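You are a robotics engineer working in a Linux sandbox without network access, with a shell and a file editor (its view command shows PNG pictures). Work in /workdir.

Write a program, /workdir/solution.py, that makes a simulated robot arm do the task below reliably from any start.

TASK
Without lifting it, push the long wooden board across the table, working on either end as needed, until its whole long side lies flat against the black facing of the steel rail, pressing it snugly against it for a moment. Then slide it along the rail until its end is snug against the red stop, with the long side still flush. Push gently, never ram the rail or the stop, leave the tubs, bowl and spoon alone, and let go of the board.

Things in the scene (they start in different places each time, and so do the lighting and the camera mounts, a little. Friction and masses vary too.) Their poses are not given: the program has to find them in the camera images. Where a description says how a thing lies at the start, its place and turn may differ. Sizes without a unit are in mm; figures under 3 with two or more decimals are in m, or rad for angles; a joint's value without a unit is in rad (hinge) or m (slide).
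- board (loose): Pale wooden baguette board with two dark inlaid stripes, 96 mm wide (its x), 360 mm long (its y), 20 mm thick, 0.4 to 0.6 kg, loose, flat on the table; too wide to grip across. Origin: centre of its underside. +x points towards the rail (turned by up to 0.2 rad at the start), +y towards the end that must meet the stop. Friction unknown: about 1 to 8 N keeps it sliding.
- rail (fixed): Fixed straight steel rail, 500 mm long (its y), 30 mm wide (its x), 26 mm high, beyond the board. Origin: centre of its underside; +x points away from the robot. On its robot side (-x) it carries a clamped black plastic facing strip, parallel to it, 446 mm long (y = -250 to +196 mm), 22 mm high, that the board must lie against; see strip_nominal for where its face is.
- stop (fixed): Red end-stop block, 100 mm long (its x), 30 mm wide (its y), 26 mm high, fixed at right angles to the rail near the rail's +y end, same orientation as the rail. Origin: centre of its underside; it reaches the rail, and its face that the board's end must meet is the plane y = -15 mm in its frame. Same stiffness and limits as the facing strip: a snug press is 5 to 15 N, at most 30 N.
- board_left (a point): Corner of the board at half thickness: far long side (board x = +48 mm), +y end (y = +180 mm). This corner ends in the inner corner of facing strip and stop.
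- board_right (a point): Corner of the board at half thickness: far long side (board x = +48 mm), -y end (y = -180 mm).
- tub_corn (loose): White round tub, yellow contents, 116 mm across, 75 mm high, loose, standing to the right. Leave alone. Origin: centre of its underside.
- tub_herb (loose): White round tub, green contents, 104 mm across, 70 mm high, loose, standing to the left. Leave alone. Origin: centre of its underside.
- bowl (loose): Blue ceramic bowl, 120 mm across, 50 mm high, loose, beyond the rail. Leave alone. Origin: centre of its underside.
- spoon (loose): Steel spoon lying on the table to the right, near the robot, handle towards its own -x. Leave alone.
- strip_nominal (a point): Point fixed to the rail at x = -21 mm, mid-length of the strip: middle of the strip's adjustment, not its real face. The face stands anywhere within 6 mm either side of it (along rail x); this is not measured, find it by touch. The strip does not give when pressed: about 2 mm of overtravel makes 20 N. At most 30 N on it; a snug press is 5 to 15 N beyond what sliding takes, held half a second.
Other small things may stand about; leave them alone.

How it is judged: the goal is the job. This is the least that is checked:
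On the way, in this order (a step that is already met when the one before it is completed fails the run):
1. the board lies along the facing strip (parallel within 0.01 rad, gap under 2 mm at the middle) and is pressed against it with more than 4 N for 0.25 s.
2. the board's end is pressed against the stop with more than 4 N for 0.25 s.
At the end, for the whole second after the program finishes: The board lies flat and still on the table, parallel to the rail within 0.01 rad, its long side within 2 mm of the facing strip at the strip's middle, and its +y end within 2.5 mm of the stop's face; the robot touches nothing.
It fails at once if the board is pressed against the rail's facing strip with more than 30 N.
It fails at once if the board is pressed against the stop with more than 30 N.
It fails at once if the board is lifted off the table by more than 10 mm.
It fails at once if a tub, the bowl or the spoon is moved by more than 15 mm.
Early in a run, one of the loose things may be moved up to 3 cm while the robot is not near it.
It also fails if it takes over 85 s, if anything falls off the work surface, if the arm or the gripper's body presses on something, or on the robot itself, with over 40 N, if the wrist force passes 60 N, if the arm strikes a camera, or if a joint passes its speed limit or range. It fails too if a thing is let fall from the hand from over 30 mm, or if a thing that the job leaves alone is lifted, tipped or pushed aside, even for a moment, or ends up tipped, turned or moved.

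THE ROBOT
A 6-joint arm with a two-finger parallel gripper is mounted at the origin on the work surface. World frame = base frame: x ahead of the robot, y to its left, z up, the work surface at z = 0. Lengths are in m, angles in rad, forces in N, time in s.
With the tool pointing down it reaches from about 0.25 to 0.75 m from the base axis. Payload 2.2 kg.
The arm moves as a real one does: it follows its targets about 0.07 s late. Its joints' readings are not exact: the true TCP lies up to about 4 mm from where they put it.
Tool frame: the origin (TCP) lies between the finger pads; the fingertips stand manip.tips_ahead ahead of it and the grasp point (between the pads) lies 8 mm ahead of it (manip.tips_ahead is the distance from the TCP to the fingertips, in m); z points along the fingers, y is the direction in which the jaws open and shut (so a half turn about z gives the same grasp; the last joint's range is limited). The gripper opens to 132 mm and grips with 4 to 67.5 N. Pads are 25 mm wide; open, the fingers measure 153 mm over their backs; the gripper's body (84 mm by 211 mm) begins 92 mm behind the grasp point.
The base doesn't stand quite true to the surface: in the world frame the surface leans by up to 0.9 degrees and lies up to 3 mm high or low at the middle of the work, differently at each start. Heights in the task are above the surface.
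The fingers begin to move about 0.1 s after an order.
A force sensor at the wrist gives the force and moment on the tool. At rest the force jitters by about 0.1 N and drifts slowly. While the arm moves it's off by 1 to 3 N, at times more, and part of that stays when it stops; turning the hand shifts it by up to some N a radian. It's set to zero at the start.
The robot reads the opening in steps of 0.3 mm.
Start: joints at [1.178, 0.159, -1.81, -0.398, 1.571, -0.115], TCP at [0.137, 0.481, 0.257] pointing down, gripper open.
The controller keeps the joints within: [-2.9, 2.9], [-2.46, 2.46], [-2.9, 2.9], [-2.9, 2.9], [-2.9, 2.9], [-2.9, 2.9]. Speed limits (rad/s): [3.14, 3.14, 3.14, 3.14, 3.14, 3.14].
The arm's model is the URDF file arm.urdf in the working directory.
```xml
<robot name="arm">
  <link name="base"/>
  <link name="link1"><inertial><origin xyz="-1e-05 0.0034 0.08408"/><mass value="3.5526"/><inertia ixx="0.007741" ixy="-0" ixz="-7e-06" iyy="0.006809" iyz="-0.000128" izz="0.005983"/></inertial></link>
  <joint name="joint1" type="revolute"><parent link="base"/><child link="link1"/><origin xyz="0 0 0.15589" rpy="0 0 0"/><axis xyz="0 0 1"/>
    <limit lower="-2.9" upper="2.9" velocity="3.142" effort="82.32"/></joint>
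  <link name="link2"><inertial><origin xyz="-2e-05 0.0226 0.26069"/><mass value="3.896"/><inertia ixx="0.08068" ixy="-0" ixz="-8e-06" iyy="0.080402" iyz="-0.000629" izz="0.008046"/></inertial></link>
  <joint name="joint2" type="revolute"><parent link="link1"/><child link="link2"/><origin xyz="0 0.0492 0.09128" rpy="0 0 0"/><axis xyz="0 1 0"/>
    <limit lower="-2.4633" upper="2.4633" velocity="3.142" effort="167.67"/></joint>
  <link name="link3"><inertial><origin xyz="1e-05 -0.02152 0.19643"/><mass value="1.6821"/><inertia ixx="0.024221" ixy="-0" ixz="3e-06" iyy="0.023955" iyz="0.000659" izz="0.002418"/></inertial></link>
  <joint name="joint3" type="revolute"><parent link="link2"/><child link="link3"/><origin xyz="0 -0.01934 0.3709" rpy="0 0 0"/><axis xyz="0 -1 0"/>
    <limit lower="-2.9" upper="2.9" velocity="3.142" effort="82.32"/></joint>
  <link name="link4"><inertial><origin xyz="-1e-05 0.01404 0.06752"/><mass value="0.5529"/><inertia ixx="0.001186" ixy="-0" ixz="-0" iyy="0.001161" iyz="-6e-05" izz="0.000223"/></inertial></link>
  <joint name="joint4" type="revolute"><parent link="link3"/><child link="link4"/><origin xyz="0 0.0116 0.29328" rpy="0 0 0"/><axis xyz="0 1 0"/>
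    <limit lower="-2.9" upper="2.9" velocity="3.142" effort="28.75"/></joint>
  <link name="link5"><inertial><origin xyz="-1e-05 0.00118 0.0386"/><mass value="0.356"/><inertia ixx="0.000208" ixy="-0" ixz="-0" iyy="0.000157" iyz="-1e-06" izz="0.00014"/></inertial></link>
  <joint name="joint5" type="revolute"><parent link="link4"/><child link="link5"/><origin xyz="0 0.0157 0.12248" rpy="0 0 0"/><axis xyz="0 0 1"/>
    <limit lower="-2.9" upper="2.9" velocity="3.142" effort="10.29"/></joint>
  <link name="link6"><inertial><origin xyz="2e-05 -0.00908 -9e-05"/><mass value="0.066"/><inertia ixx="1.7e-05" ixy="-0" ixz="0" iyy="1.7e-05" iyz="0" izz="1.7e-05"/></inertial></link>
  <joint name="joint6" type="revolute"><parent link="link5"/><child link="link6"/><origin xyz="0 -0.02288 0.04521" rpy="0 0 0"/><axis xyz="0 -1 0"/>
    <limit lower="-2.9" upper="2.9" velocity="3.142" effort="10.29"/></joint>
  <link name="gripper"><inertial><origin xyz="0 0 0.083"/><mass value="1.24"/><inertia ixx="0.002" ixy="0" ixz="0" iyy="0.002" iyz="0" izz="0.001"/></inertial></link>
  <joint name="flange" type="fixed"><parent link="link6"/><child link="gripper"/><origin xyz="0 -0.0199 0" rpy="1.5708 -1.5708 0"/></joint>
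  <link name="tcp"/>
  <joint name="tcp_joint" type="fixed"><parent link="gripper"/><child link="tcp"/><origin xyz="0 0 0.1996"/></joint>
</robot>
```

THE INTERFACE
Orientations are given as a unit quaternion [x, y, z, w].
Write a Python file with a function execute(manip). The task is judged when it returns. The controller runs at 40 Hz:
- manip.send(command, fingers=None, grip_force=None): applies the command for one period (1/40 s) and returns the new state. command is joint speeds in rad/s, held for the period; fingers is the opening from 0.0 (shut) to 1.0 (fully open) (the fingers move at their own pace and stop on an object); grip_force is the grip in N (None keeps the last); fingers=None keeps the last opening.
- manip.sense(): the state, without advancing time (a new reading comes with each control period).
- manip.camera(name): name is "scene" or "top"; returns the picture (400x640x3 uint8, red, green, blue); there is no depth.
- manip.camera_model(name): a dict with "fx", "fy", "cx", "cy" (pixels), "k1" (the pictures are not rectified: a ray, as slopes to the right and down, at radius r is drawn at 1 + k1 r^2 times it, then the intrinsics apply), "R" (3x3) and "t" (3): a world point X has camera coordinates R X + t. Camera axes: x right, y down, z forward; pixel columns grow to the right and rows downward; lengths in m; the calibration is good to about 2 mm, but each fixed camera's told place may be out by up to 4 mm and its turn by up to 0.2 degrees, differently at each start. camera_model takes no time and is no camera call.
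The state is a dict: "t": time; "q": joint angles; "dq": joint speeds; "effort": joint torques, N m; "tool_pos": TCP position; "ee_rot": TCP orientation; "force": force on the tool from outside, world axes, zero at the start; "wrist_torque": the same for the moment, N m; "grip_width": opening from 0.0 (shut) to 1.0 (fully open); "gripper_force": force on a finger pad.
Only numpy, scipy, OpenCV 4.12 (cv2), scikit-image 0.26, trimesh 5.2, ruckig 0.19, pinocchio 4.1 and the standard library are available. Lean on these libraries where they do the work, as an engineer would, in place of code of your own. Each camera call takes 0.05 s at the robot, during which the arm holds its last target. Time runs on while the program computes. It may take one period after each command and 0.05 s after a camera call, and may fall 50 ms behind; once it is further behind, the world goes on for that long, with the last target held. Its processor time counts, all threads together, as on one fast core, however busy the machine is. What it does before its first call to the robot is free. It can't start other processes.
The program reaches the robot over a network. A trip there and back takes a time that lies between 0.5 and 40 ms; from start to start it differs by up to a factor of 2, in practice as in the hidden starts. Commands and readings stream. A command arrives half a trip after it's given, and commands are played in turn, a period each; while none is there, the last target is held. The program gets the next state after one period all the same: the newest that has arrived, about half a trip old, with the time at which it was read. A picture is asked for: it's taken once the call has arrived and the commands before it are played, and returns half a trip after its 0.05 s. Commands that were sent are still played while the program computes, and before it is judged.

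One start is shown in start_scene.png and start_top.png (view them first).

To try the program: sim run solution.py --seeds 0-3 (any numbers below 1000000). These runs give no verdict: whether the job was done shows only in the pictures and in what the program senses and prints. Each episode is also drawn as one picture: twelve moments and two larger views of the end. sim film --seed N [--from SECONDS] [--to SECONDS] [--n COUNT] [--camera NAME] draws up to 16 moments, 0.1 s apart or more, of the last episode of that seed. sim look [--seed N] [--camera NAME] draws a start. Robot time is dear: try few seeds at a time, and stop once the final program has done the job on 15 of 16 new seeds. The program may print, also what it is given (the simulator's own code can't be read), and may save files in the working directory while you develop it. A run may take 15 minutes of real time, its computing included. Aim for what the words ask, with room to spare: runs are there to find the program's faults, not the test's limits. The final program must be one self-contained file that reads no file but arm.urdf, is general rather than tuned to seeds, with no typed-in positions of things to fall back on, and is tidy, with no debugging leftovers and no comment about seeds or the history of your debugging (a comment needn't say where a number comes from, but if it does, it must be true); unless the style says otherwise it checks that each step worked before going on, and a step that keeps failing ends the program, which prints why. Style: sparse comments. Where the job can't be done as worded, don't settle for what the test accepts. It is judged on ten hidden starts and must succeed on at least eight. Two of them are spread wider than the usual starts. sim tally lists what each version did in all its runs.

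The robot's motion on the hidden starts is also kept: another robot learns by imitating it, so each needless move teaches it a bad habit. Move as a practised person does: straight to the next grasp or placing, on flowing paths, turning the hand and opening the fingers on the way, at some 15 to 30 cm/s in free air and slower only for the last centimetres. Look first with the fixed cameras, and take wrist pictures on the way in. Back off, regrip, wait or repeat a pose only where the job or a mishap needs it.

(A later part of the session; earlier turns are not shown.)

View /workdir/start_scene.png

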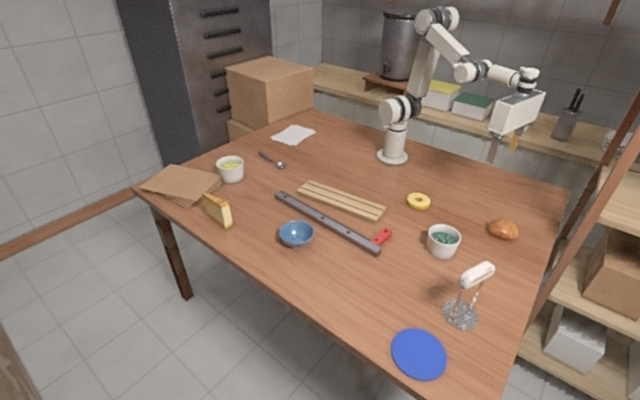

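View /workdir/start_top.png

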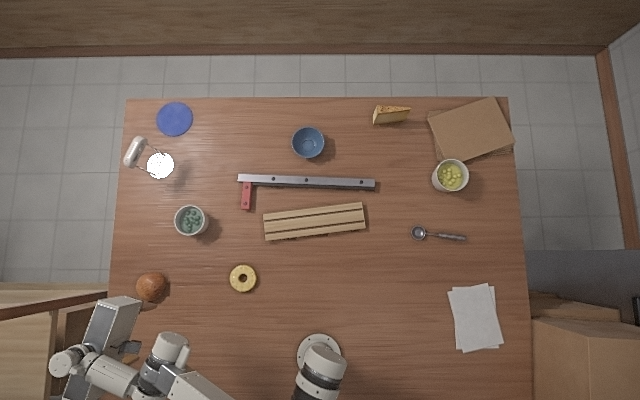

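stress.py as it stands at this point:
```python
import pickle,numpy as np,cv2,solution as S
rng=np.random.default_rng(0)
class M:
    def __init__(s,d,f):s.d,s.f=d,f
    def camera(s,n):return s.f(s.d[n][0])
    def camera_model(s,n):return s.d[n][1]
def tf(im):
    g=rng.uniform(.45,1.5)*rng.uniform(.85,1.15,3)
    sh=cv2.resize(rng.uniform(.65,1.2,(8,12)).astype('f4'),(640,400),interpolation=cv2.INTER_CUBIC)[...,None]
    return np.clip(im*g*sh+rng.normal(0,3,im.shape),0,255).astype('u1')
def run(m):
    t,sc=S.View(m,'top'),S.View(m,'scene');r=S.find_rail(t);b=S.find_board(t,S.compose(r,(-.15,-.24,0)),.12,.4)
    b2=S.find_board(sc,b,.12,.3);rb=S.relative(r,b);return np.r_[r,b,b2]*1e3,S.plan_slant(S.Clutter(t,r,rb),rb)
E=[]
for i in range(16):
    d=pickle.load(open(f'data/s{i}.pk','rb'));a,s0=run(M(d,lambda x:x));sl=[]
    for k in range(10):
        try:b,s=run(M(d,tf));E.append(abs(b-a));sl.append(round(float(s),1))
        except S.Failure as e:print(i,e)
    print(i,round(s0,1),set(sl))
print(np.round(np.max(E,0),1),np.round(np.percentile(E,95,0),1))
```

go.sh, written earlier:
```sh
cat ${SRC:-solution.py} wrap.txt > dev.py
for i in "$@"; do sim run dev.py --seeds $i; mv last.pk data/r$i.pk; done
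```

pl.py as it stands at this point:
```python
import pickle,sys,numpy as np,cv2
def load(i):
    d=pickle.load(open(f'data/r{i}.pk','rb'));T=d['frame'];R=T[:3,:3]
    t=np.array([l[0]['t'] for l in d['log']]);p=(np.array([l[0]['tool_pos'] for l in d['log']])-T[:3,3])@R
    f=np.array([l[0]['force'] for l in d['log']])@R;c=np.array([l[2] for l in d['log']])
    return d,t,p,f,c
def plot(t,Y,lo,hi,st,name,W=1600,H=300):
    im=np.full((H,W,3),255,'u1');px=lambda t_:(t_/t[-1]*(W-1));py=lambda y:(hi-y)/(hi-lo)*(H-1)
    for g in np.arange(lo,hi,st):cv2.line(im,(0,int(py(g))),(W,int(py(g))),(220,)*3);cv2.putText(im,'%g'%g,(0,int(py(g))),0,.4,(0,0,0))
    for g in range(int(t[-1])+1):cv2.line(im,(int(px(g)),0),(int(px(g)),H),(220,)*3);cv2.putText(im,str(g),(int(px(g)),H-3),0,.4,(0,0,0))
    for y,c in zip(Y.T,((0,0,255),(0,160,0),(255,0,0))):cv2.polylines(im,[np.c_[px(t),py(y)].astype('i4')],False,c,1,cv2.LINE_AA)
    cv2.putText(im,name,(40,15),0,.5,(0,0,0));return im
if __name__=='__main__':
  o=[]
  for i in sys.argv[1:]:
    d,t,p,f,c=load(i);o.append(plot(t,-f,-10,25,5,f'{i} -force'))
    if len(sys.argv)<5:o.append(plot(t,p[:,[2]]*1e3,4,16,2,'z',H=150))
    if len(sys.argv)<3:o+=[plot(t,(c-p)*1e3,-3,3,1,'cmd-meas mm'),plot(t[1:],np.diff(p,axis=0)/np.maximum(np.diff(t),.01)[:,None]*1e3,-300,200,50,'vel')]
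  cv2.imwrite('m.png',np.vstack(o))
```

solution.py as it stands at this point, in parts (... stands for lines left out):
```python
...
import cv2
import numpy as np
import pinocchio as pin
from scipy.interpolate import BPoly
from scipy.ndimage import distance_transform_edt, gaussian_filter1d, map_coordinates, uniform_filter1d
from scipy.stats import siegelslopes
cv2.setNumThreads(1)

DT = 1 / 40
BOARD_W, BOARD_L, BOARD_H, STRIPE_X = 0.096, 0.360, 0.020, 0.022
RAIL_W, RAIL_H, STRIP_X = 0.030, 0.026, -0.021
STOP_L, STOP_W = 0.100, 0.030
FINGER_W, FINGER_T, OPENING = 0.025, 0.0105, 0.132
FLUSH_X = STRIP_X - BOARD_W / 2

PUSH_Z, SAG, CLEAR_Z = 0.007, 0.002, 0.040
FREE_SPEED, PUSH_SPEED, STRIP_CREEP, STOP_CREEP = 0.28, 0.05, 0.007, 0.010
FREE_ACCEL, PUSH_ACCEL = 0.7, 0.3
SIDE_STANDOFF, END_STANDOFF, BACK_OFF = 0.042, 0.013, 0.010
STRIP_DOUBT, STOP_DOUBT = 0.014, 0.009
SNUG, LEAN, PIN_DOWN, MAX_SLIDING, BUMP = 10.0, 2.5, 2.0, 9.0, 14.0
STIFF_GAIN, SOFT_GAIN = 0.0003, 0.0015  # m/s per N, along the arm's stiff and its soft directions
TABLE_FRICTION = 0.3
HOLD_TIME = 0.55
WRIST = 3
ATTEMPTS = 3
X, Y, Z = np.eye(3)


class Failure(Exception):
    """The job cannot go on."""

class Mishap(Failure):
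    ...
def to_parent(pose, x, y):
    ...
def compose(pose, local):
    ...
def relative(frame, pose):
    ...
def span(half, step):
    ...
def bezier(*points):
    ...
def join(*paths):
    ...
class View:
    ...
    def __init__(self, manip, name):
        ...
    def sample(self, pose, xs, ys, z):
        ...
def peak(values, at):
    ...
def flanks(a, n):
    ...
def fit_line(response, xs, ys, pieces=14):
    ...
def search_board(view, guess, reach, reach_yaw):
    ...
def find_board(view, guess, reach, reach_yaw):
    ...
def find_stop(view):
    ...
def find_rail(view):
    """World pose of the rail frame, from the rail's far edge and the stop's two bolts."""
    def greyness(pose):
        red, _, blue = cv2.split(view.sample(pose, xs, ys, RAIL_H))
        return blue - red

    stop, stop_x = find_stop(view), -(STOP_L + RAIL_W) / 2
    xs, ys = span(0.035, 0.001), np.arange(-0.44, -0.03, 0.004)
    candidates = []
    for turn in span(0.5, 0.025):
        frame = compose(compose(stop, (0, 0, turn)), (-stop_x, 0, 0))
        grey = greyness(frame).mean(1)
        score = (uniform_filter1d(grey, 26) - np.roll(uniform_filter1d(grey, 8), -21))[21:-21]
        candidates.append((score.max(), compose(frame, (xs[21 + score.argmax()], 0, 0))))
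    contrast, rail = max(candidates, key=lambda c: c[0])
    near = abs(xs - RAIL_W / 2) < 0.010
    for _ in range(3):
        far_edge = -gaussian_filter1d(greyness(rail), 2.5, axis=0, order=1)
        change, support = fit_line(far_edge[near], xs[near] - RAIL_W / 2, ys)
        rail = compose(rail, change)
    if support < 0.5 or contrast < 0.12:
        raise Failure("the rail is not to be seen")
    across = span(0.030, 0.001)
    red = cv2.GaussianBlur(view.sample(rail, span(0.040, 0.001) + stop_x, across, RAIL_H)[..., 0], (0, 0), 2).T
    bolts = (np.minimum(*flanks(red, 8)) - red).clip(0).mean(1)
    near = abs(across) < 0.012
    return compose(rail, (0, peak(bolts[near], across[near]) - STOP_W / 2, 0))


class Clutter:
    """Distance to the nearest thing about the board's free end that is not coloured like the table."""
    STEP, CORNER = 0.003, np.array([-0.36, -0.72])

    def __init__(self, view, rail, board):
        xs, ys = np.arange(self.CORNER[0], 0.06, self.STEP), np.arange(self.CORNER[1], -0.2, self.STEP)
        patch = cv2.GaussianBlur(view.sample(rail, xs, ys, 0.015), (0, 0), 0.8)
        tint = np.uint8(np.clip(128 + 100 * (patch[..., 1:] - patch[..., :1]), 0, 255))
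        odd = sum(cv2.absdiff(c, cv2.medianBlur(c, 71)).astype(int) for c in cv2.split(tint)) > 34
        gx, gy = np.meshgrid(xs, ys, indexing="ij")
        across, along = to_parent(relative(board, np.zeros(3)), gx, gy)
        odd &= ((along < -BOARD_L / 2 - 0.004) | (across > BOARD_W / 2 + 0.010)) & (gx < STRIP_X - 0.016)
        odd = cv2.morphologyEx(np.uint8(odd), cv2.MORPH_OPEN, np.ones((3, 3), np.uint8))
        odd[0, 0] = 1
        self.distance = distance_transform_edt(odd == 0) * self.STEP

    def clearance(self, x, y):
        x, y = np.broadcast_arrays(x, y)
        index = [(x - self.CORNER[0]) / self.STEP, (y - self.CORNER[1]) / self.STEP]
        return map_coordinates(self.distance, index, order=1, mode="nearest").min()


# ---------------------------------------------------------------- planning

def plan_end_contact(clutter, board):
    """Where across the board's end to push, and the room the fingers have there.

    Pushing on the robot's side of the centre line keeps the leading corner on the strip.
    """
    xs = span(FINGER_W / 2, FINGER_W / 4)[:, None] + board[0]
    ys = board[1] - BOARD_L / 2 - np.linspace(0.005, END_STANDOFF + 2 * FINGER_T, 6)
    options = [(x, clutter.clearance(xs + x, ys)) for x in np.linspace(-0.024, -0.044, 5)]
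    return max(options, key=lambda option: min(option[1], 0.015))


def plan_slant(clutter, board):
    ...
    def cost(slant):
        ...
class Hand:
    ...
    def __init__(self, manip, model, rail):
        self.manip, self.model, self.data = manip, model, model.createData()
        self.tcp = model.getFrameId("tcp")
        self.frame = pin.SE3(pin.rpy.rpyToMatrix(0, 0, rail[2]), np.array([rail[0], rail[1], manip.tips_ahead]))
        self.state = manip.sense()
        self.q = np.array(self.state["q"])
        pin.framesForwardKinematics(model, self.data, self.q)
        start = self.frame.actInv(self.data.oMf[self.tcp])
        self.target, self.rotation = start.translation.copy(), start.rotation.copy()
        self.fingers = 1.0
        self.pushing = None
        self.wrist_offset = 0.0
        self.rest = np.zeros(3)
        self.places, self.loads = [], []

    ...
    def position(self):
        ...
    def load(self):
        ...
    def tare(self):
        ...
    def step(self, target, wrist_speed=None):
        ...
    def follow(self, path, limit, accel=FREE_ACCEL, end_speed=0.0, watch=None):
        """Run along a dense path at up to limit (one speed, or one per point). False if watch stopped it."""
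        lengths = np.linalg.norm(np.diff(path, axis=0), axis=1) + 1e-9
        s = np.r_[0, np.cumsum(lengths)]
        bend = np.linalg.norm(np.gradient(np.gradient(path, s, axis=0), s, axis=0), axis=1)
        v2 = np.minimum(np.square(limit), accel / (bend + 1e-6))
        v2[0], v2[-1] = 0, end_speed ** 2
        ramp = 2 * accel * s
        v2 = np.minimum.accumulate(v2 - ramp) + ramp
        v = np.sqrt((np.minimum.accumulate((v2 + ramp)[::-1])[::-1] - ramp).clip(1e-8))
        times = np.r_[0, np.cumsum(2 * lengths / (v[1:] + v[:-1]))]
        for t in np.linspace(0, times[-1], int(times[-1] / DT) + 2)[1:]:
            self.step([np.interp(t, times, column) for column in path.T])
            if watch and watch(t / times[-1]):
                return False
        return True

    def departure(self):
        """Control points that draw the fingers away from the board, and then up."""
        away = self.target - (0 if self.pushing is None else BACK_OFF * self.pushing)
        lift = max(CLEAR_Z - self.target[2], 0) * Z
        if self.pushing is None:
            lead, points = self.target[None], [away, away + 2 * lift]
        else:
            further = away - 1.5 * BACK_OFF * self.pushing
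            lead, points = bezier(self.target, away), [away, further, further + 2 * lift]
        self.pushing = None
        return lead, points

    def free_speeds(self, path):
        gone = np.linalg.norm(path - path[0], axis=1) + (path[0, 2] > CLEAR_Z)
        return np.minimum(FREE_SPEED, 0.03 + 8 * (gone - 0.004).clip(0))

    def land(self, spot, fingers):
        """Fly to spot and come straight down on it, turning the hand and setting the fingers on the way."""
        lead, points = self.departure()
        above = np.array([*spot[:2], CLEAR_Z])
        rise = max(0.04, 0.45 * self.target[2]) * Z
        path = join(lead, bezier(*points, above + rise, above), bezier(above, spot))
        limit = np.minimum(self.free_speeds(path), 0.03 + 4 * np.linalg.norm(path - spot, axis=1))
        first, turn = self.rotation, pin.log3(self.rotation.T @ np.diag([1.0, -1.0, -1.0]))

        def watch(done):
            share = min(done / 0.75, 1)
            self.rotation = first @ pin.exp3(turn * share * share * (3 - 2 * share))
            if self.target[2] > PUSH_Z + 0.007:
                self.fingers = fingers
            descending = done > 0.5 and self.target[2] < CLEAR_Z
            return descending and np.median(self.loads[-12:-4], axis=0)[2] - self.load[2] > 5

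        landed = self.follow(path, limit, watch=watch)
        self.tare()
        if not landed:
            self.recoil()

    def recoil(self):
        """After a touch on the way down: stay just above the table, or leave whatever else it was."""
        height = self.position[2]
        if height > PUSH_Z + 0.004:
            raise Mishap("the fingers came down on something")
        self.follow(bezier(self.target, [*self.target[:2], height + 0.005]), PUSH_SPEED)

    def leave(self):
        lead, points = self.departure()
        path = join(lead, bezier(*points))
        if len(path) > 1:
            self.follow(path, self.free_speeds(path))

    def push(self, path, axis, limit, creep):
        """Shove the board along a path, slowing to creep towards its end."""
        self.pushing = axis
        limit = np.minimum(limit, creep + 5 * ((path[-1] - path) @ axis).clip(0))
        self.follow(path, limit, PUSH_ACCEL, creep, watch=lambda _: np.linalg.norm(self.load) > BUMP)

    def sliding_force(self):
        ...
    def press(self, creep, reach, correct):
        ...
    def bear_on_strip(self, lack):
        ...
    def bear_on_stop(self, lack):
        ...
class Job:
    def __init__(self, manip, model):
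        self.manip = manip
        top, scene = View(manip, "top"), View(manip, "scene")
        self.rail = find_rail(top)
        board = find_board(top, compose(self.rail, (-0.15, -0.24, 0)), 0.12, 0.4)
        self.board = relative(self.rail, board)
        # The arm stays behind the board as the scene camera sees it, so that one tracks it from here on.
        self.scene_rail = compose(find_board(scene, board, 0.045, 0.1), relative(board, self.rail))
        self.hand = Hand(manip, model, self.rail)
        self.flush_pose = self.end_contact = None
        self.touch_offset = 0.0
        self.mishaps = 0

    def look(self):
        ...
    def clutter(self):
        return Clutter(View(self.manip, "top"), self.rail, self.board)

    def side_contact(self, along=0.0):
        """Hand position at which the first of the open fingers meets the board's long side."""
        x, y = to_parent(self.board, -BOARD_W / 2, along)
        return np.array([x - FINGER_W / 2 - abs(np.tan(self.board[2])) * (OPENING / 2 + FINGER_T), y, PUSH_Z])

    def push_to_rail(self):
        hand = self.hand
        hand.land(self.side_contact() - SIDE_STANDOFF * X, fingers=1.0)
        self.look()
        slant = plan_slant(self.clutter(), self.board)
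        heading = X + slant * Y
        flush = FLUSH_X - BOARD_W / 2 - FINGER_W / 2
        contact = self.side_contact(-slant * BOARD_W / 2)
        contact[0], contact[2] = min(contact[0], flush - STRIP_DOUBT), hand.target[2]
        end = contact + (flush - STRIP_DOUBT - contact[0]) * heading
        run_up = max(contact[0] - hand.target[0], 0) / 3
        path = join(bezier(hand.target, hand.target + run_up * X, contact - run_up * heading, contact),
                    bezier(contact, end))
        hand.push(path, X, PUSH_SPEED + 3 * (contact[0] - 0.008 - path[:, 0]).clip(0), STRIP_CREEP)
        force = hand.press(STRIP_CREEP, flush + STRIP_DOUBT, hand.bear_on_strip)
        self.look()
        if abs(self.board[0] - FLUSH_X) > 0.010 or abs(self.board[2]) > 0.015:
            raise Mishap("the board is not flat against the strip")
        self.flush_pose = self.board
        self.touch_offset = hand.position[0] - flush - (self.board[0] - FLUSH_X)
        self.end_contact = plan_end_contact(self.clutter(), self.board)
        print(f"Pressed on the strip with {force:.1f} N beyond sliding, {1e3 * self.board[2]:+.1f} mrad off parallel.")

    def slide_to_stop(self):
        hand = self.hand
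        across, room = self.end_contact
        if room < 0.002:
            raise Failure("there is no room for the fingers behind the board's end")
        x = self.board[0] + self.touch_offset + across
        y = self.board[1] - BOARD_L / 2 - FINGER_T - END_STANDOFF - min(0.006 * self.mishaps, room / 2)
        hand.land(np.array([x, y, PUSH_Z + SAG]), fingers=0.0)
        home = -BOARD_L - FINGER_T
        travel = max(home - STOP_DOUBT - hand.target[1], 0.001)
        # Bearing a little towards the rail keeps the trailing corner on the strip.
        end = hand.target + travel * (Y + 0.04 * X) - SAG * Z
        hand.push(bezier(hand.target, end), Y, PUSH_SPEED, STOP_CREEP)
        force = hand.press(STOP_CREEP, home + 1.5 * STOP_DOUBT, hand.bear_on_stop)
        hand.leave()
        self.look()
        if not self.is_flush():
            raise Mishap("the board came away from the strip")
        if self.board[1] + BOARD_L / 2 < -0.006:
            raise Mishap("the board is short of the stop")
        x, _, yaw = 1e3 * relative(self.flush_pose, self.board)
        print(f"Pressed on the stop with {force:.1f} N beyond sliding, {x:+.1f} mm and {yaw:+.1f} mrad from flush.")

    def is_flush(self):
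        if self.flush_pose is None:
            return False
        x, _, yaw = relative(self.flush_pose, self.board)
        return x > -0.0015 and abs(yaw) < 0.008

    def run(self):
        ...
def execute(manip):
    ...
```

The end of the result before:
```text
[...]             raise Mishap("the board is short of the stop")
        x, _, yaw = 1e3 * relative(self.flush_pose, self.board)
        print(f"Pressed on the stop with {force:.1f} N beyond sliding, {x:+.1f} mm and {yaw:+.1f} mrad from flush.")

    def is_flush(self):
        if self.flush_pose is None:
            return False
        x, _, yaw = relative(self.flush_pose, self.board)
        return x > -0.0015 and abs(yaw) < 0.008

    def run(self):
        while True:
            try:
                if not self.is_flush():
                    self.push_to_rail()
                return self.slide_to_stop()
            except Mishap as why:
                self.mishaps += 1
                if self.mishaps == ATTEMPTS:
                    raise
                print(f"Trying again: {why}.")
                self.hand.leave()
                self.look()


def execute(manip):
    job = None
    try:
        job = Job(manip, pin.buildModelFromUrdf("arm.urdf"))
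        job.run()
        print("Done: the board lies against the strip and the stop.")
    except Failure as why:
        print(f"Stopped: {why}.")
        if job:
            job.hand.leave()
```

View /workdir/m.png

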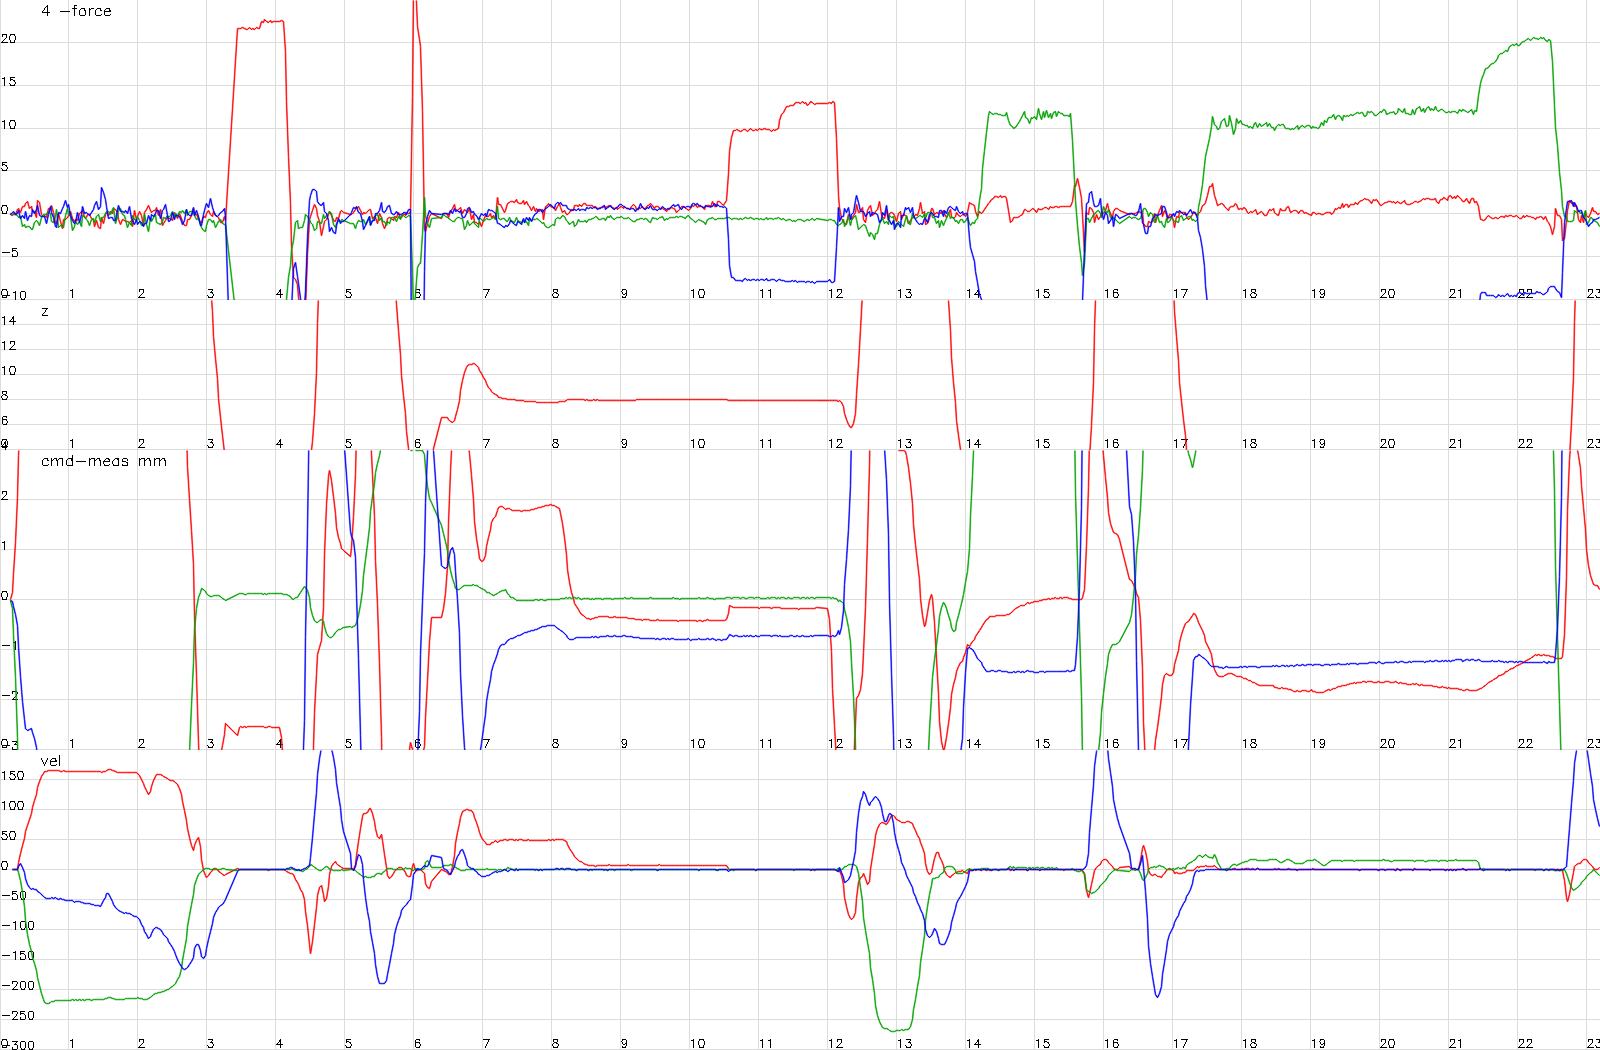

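```bash
cd /workdir; python3 - <<'E'
s=open('solution.py').read()
def rep(a,b):
    global s
    assert s.count(a)==1,a
    s=s.replace(a,b)
a=s.index("        landed = self.follow(");b=s.index("    def leave(self)")
s=s[:a]+'''        self.follow(path, limit, watch=watch)
        self.tare()

    def feel_below(self, rest=0.0):
        if rest - self.load[2] < TOUCH:
            return
        self.pushing, height = None, self.position[2]
        if height > self.push_z + 0.004:
            raise Mishap("the fingers came down on something")
        self.push_z = height + PUSH_Z
        raise Mishap("the fingers touched the table")

'''+s[b:]
rep('''            descending = done > 0.5 and self.target[2] < CLEAR_Z
            return descending and np.median(self.loads[-12:-4], axis=0)[2] - self.load[2] > 5
''','''            if done > 0.5 and self.target[2] < CLEAR_Z:
                self.feel_below(np.median(self.loads[-12:-4], axis=0)[2])
''')
rep("if self.target[2] > PUSH_Z + 0.007:","if self.target[2] > self.push_z + 0.007:")
rep("0.03 + 4 * np.linalg.norm(path - spot","0.015 + 5 * np.linalg.norm(path - spot")
rep('''        self.pushing = axis
        limit''','''        def watch(done):
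            if done < 0.4:
                self.feel_below()
            return np.linalg.norm(self.load) > BUMP

        self.pushing = axis
        limit''')
rep("watch=lambda _: np.linalg.norm(self.load) > BUMP)","watch)")
rep('''up to limit (one speed, or one per point). False if watch stopped it."""''','''up to limit (one speed, or one per point), unless watch calls a halt."""''')
rep('''                return False
        return True

    def departure''','''                break

    def departure''')
rep("        self.fingers = 1.0\n","        self.fingers = 1.0\n        self.push_z = PUSH_Z\n")
rep('''        x, y = to_parent(self.board, -BOARD_W / 2, along)
        return np.array([x - FINGER_W / 2 - abs(np.tan(self.board[2])) * (OPENING / 2 + FINGER_T), y, PUSH_Z])
''','''        x, y = to_parent(self.board, -BOARD_W / 2, along)
        skew = abs(np.tan(self.board[2])) * (OPENING / 2 + FINGER_T)
        return np.array([x - FINGER_W / 2 - skew, y, self.hand.push_z])
''')
rep("contact[0], contact[2] = min(contact[0], flush - STRIP_DOUBT), hand.target[2]","contact[0] = min(contact[0], flush - STRIP_DOUBT)")
rep("[x, y, PUSH_Z + SAG]","[x, y, hand.push_z + SAG]")
rep("SNUG, LEAN, PIN_DOWN, MAX_SLIDING, BUMP = 10.0, 2.5, 2.0, 9.0, 14.0","SNUG, LEAN, PIN_DOWN = 10.0, 2.5, 2.0\nTOUCH, MAX_SLIDING, BUMP = 6.0, 9.0, 14.0")
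rep("ATTEMPTS = 3","ATTEMPTS = 4")
rep("abs(self.board[2]) > 0.015","abs(self.board[2]) > 0.02")
rep('''    def free_speeds(self, path):
        gone = np.linalg.norm(path - path[0], axis=1) + (path[0, 2] > CLEAR_Z)
        return np.minimum(FREE_SPEED, 0.03 + 8 * (gone - 0.004).clip(0))
''','''    @staticmethod
    def free_speeds(path):
        """Full speed, except that a path from beside the board starts gently, to let the load off."""
        if path[0, 2] > CLEAR_Z:
            return FREE_SPEED
        return np.minimum(FREE_SPEED, 0.03 + 8 * (np.linalg.norm(path - path[0], axis=1) - 0.004).clip(0))
''')
a=s.index("    def departure(self)");b=s.index("    @staticmethod")
s=s[:a]+'''    def departure(self):
        """A straight path away from the board, and control points that carry it on upwards."""
        back = np.zeros(3) if self.pushing is None else -BACK_OFF * self.pushing
        self.pushing = None
        away, further = self.target + back, self.target + 2.5 * back
        lift = 2 * max(CLEAR_Z - self.target[2], 0) * Z
        return bezier(self.target, away), ([away, further, further + lift] if back.any() else [away, away + lift])

'''+s[b:]
rep('''    if support < 0.5 or contrast < 0.12:''','''    near = abs(xs + RAIL_W / 2) < 0.006
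    dark_edge = gaussian_filter1d(view.sample(rail, xs, ys, RAIL_H)[..., 2], 2, axis=0, order=1)
    change, sharp_support = fit_line(dark_edge[near], xs[near], ys)
    if sharp_support > 0.7:
        rail = compose(rail, (change[2] * ys.mean(), 0, change[2]))
    if max(support, sharp_support) < 0.5 or contrast < 0.12:''')
rep("from the rail's far edge and the stop's two bolts","from the rail's two edges and the stop's two bolts")
rep('''        gx, gy = np.meshgrid''','''        odd &= patch[..., 2] > np.median(patch[..., 2]) - 0.4
        gx, gy = np.meshgrid''')
open('solution.py','w').write(s)
open('fb.py','w').write(s.replace("self.push_z = PUSH_Z","self.push_z = 0.0"))
E
python3 stress.py | tail -8; python3 - <<'E'
import pickle,numpy as np,cv2,solution as S
class M:
    def __init__(s,im,m):s.im,s.m=im,m
    def camera(s,n):return s.im
    def camera_model(s,n):return s.m
o=[]
for i in (0,1,2,3,5,6,7,9,10,12,13,15):
    d=pickle.load(open(f'data/r{i}.pk','rb'));T=[S.View(M(q[2],q[3]),'') for q in d['pics'] if q[1]=='top'];Sc=[S.View(M(q[2],q[3]),'') for q in d['pics'] if q[1]=='scene']
    r=S.find_rail(T[0]);b=S.find_board(T[0],S.compose(r,(-.15,-.24,0)),.12,.4);sr=S.compose(S.find_board(Sc[0],b,.045,.1),S.relative(b,r))
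    bb=S.relative(sr,S.find_board(Sc[2],b,.12,.3));print(i,np.round(bb*1e3,1),end=' ')
    c=S.Clutter(T[2],r,bb)
    im=np.clip(np.exp(T[2].sample(r,np.arange(-.36,.06,.003),np.arange(-.72,-.2,.003),.015))-8,0,255).astype('u1');im[c.distance==0]=(0,255,0);o.append(cv2.resize(im[::-1,::-1],None,fx=2,fy=2))
cv2.imwrite('m2.png',np.vstack([np.hstack(o[i:i+4]) for i in(0,4,8)])[...,::-1])
E
SRC=fb.py bash go.sh 4; python3 pl.py 4
```

View /workdir/m2.png

View /workdir/m.png

```text
9 0.0 {0.0}
10 0.0 {0.0}
11 0.0 {0.0}
12 0.2 {0.2}
13 0.0 {0.0}
14 0.0 {0.0}
15 0.0 {0.0}
[1.2 0.7 0.6 0.1 0.8 0.4 1.1 4.7 1.8] [0.7 0.4 0.3 0.1 0.3 0.2 0.2 1.8 1.1]
0 [ -72.2 -227.6   -5.5] 1 [ -66.7 -217.2    1.1] 2 [ -69.3 -232.3   -0.4] 3 [ -65.8 -240.9    1.2] 5 [ -62.4 -225.2   -0.5] 6 [ -74.2 -208.8    0.6] 7 [ -66.8 -241.6   -2.2] 9 [ -70.6 -226.5    3.2] 10 [ -68.2 -219.6   -1.4] 12 [ -68.6 -240.9   -3.4] 13 [ -62.9 -236.3    1.8] 15 [ -70.5 -219.7    1.5] seed 4: ran (18.09 s)
  peaks (forces smoothed over 0.04 s; joint_speed as a share of its limit): {'wrist_N': 23.52, 'joint_speed': 0.26}
  printed:
    Trying again: the fingers touched the table.
    Pressed on the strip with 12.2 N beyond sliding, -2.5 mrad off parallel.
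    Pressed on the stop with 9.4 N beyond sliding, +0.0 mm and +0.5 mrad from flush.
    Done: the board lies against the strip and the stop.
seed 4 drawn, picture: /workdir/pics/film_44_4.png
1 run
```

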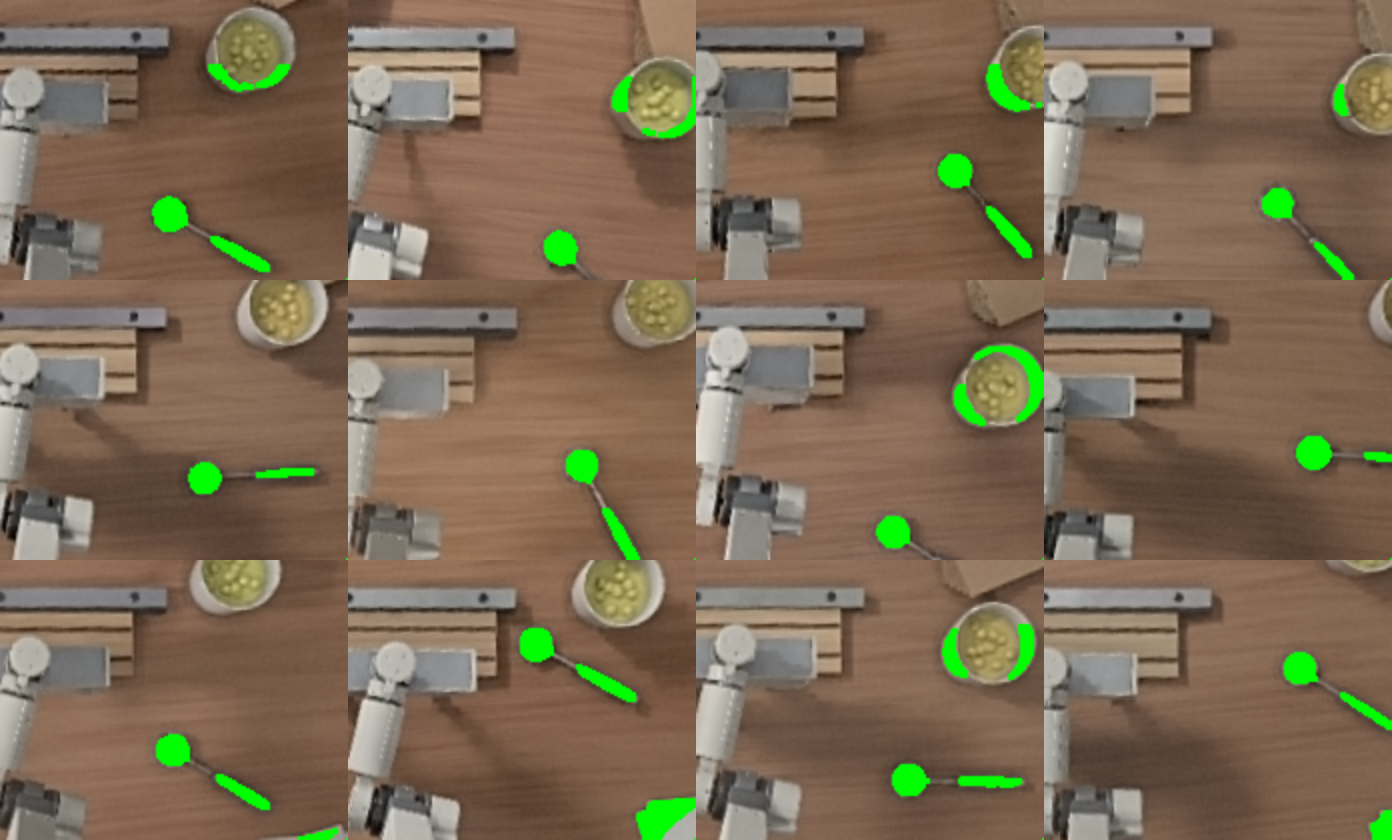

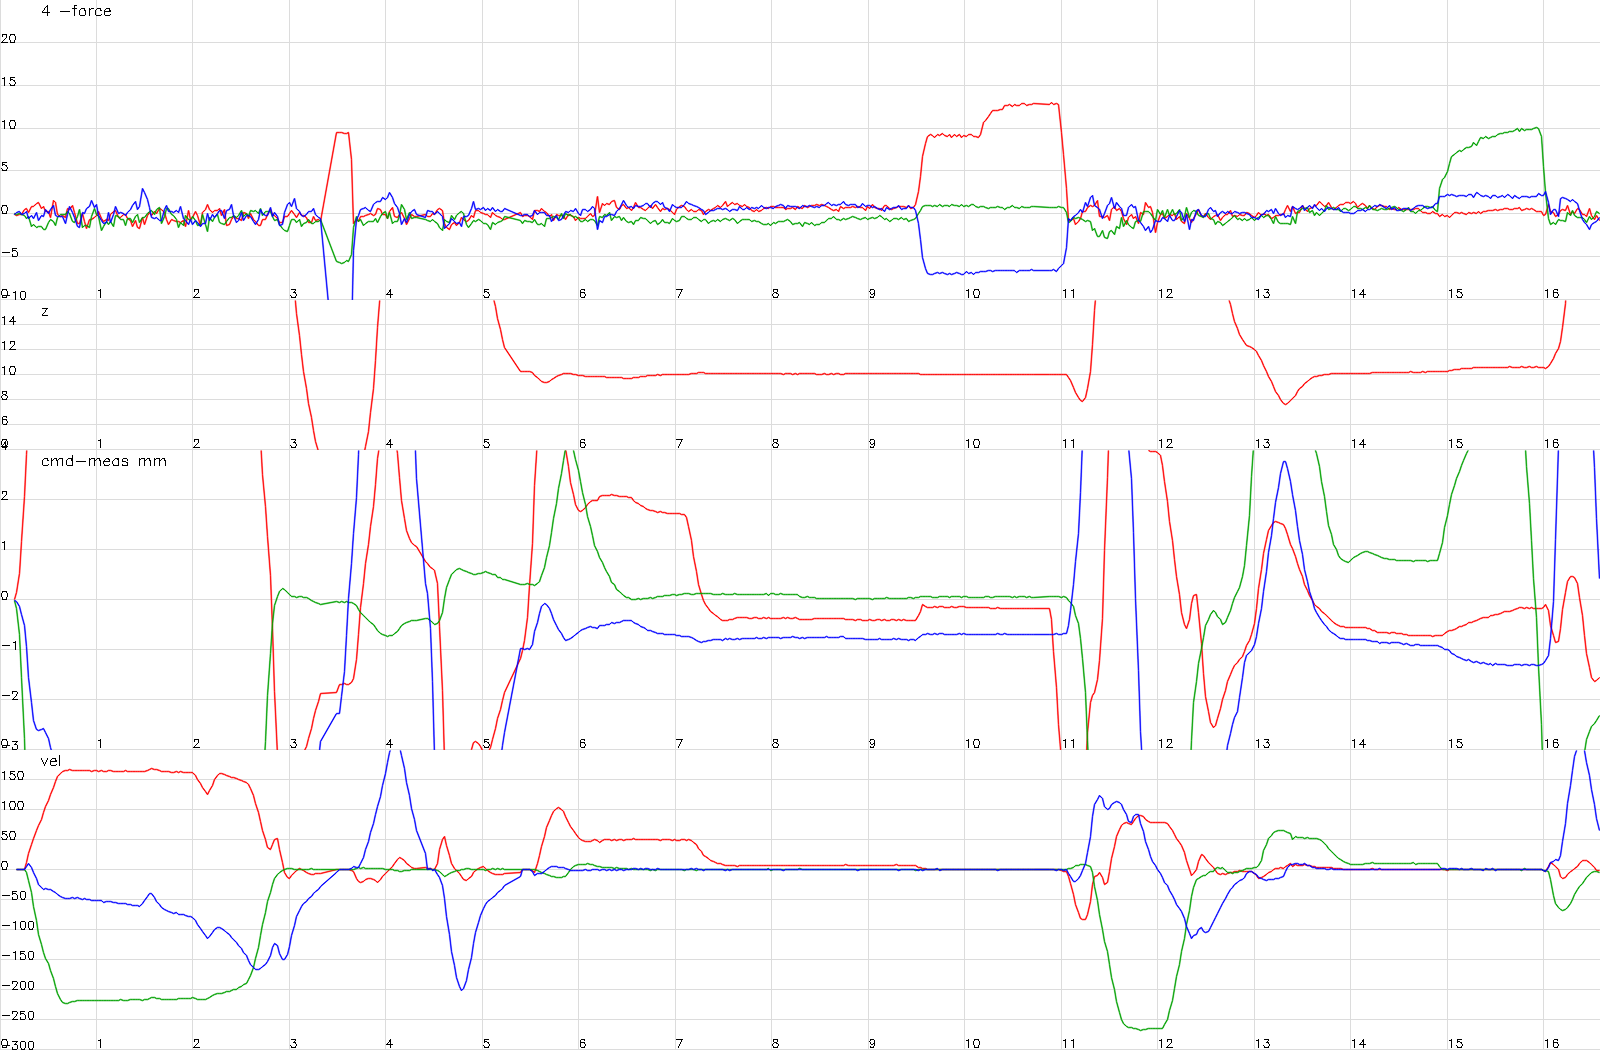

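```bash
cd /workdir; python3 - <<'E'
import pickle,numpy as np,cv2
o=[]
for i in (0,1,2,3,4,5,6,7,9,10,12,13,15):
    d=pickle.load(open(f'data/r{i}.pk','rb'));T=[q[2] for q in d['pics'] if q[1]=='top']
    g=[cv2.cvtColor(t,cv2.COLOR_RGB2GRAY).astype('f4') for t in (T[0],T[1],d['fin']['top'][0])]
    o.append(np.dstack([np.clip(x/np.median(x[100:300,150:500])*120,0,255) for x in g]).astype('u1')[80:320,130:540])
o+=[o[0]*0]*3
cv2.imwrite('m2.png',np.vstack([np.hstack(o[i:i+4]) for i in(0,4,8,12)]))
E
```

View /workdir/m2.png

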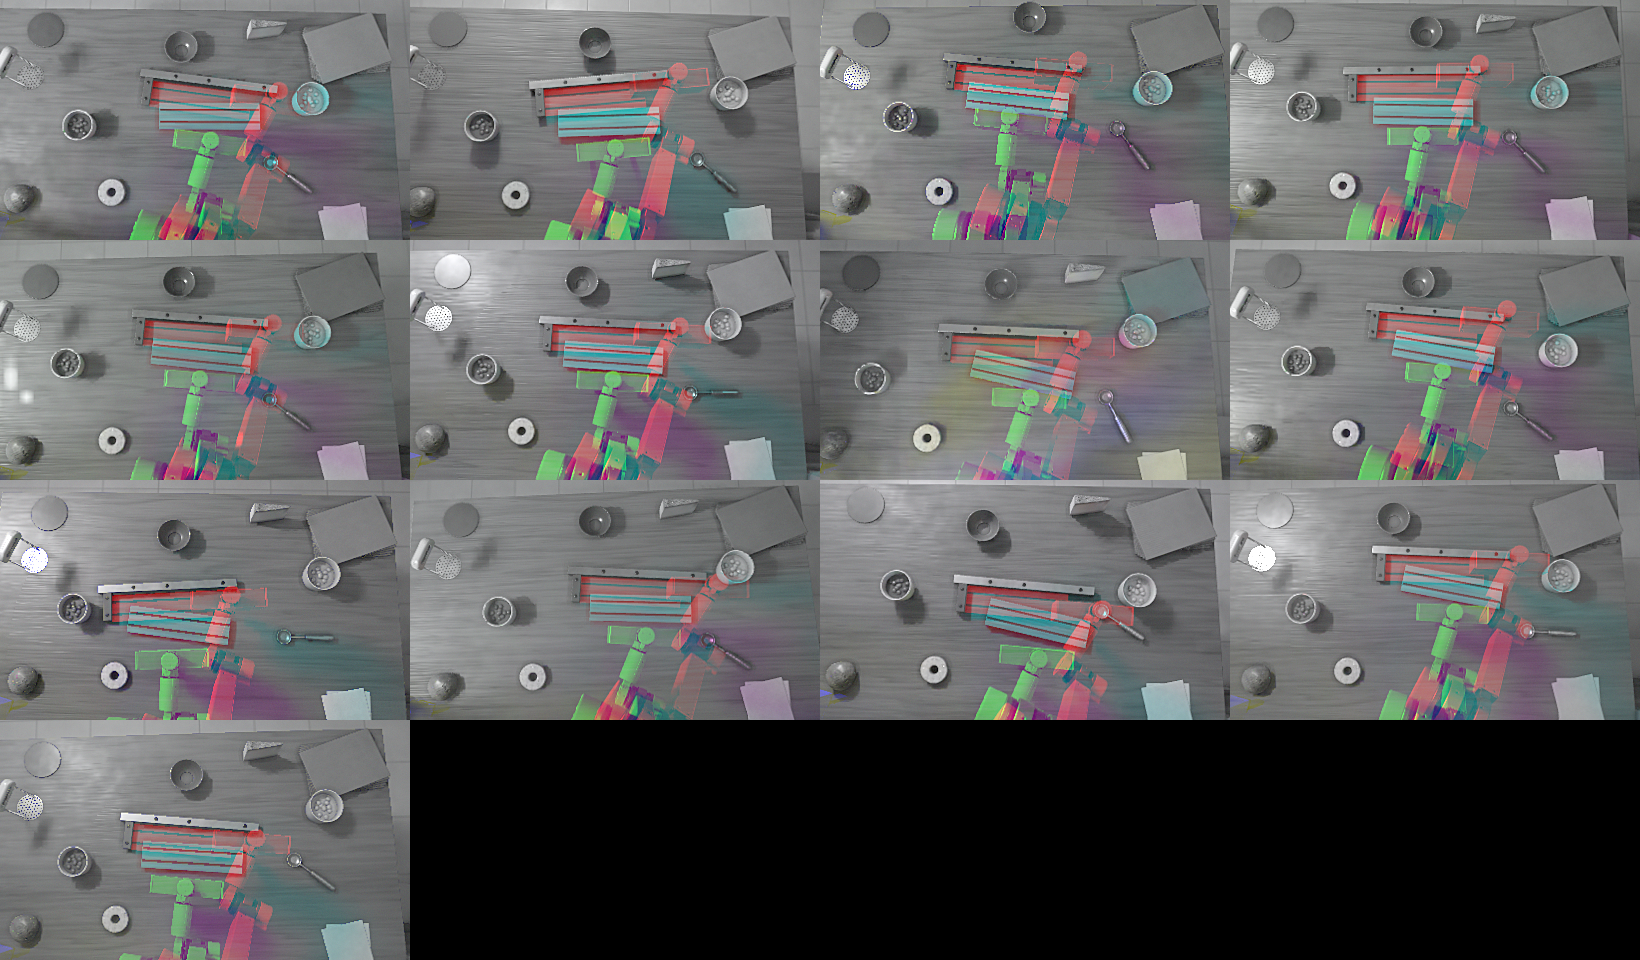

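```bash
cd /workdir; python3 - <<'E'
s=open('solution.py').read()
def rep(a,b):
    global s
    assert s.count(a)==1,a
    s=s.replace(a,b)
rep('''"""Distance to the nearest thing about the board's free end that is not coloured like the table."""''','''"""Distance to the nearest thing around the board that is not coloured like the table."""''')
rep("np.array([-0.36, -0.72])","np.array([-0.42, -0.72])")
rep("def __init__(self, view, rail, board):","def __init__(self, view, rail, board, hand_y=None):")
rep("np.arange(self.CORNER[1], -0.2, self.STEP)","np.arange(self.CORNER[1], -0.01, self.STEP)")
rep('''        odd &= ((along < -BOARD_L / 2 - 0.004) | (across > BOARD_W / 2 + 0.010)) & (gx < STRIP_X - 0.016)
''','''        odd &= ((abs(along) > BOARD_L / 2 + 0.004) | (abs(across) > BOARD_W / 2 + 0.010)) & (gx < STRIP_X - 0.016)
        if hand_y is not None:
            eye = -np.transpose(view.model["R"]) @ view.model["t"]
            eye_y = relative(rail, eye)[1]
            hidden_from = eye_y + (hand_y - BODY_L / 2 - eye_y) * eye[2] / (eye[2] - BODY_TOP)
            odd &= (gy < hidden_from - 0.008) | (across > BOARD_W / 2)
''')
rep("FLUSH_X = STRIP_X","BODY_L, BODY_TOP = 0.211, 0.2\nFLUSH_X = STRIP_X")
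rep('''def plan_end_contact(''','''def plan_opening(clutter, board):
    """The widest opening at which the fingers have room to come down behind the board's long side."""
    xs = -BOARD_W / 2 - np.linspace(0.02, SIDE_STANDOFF + FINGER_W + 0.015, 12)[:, None]

    def room(opening):
        ys = np.array([-1, 1]) * (opening * OPENING + FINGER_T) / 2
        return min(clutter.clearance(*to_parent(board, xs, ys)), 0.025)

    return max((1.0, 0.75, 0.5), key=room)


def plan_end_contact(''')
rep("return Clutter(View(self.manip, \"top\"), self.rail, self.board)","return Clutter(View(self.manip, \"top\"), self.rail, self.board, self.hand.target[1])")
rep("        self.hand = Hand(manip, model, self.rail)\n","        self.opening = plan_opening(Clutter(top, self.rail, self.board), self.board)\n        self.hand = Hand(manip, model, self.rail)\n")
rep("* (OPENING / 2 + FINGER_T)","* (self.opening * OPENING / 2 + FINGER_T)")
rep("X, fingers=1.0)","X, fingers=self.opening)")
open('solution.py','w').write(s)
open('fa.py','w').write(s.replace("(1.0, 0.75, 0.5)","(0.5,)"))
E
python3 - <<'E'
import pickle,numpy as np,cv2,solution as S,time
class M:
    def __init__(s,im,m):s.im,s.m=im,m
    def camera(s,n):return s.im
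    def camera_model(s,n):return s.m
o=[]
for i in (0,1,2,3,5,6,7,9,10,12,13,15):
    d=pickle.load(open(f'data/r{i}.pk','rb'));T=[S.View(M(q[2],q[3]),'') for q in d['pics'] if q[1]=='top'];Sc=[S.View(M(q[2],q[3]),'') for q in d['pics'] if q[1]=='scene']
    r=S.find_rail(T[0]);b=S.find_board(T[0],S.compose(r,(-.15,-.24,0)),.12,.4);sr=S.compose(S.find_board(Sc[0],b,.045,.1),S.relative(b,r));rb=S.relative(r,b)
    bb=S.relative(sr,S.find_board(Sc[2],b,.12,.3))
    hy=lambda k:[l[2][1] for l in d['log'] if l[0]['t']<[q[0] for q in d['pics'] if q[1]=='top'][k]][-1]
    t=time.time();c1=S.Clutter(T[1],r,rb,hy(1));sl=S.plan_slant(c1,rb);t=time.time()-t
    cs=[S.Clutter(T[0],r,rb),c1,S.Clutter(T[2],r,bb,hy(2))]
    print(i,S.plan_opening(cs[0],rb),sl,S.plan_end_contact(cs[2],bb),round(t,3))
    if i in(9,12,2):
      for v,c in zip(T,cs):
        im=np.clip(np.exp(v.sample(r,np.arange(-.42,.06,.003),np.arange(-.72,-.01,.003),.015))-8,0,255).astype('u1');im[c.distance==0]=(0,255,0);o.append(cv2.resize(im[::-1,::-1],None,fx=2,fy=2))
cv2.imwrite('m2.png',np.vstack([np.hstack(o[i:i+3]) for i in(0,3,6)])[...,::-1])
E
SRC=fa.py bash go.sh 9; bash go.sh 12
```

View /workdir/m2.png

```text
0 1.0 0.0 (np.float64(-0.024), np.float64(0.07985448969827968)) 0.009
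1 1.0 0.0 (np.float64(-0.024), np.float64(0.16576704892243435)) 0.007
2 1.0 0.0 (np.float64(-0.024), np.float64(0.1449403337917983)) 0.008
3 1.0 0.0 (np.float64(-0.024), np.float64(0.1511057976791667)) 0.006
5 1.0 0.0 (np.float64(-0.024), np.float64(0.1323587757717387)) 0.007
6 1.0 0.0 (np.float64(-0.024), np.float64(0.1446905867287879)) 0.006
7 1.0 0.0 (np.float64(-0.024), np.float64(0.13251708013082578)) 0.007
9 1.0 0.0 (np.float64(-0.024), np.float64(0.16345364407422364)) 0.006
10 1.0 0.0 (np.float64(-0.024), np.float64(0.1011762056733508)) 0.006
12 1.0 0.2 (np.float64(-0.044), np.float64(0.016449700647682985)) 0.007
13 1.0 0.0 (np.float64(-0.024), np.float64(0.11965714365847259)) 0.006
15 1.0 0.0 (np.float64(-0.024), np.float64(0.12726405473749394)) 0.006
seed 9: ran (14.45 s)
  peaks (forces smoothed over 0.04 s; joint_speed as a share of its limit): {'wrist_N': 13.52, 'joint_speed': 0.39}
  printed:
    Pressed on the strip with 11.4 N beyond sliding, +3.3 mrad off parallel.
    Pressed on the stop with 9.5 N beyond sliding, -0.0 mm and +0.1 mrad from flush.
    Done: the board lies against the strip and the stop.
seed 9 drawn, picture: /workdir/pics/film_45_9.png
1 run
seed 12: ran (15.99 s)
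  peaks (forces smoothed over 0.04 s; joint_speed as a share of its limit): {'wrist_N': 14.25, 'joint_speed': 0.38}
  printed:
    Pressed on the strip with 11.7 N beyond sliding, -3.0 mrad off parallel.
    Pressed on the stop with 9.6 N beyond sliding, -0.1 mm and -0.8 mrad from flush.
    Done: the board lies against the strip and the stop.
seed 12 drawn, picture: /workdir/pics/film_46_12.png
1 run
```

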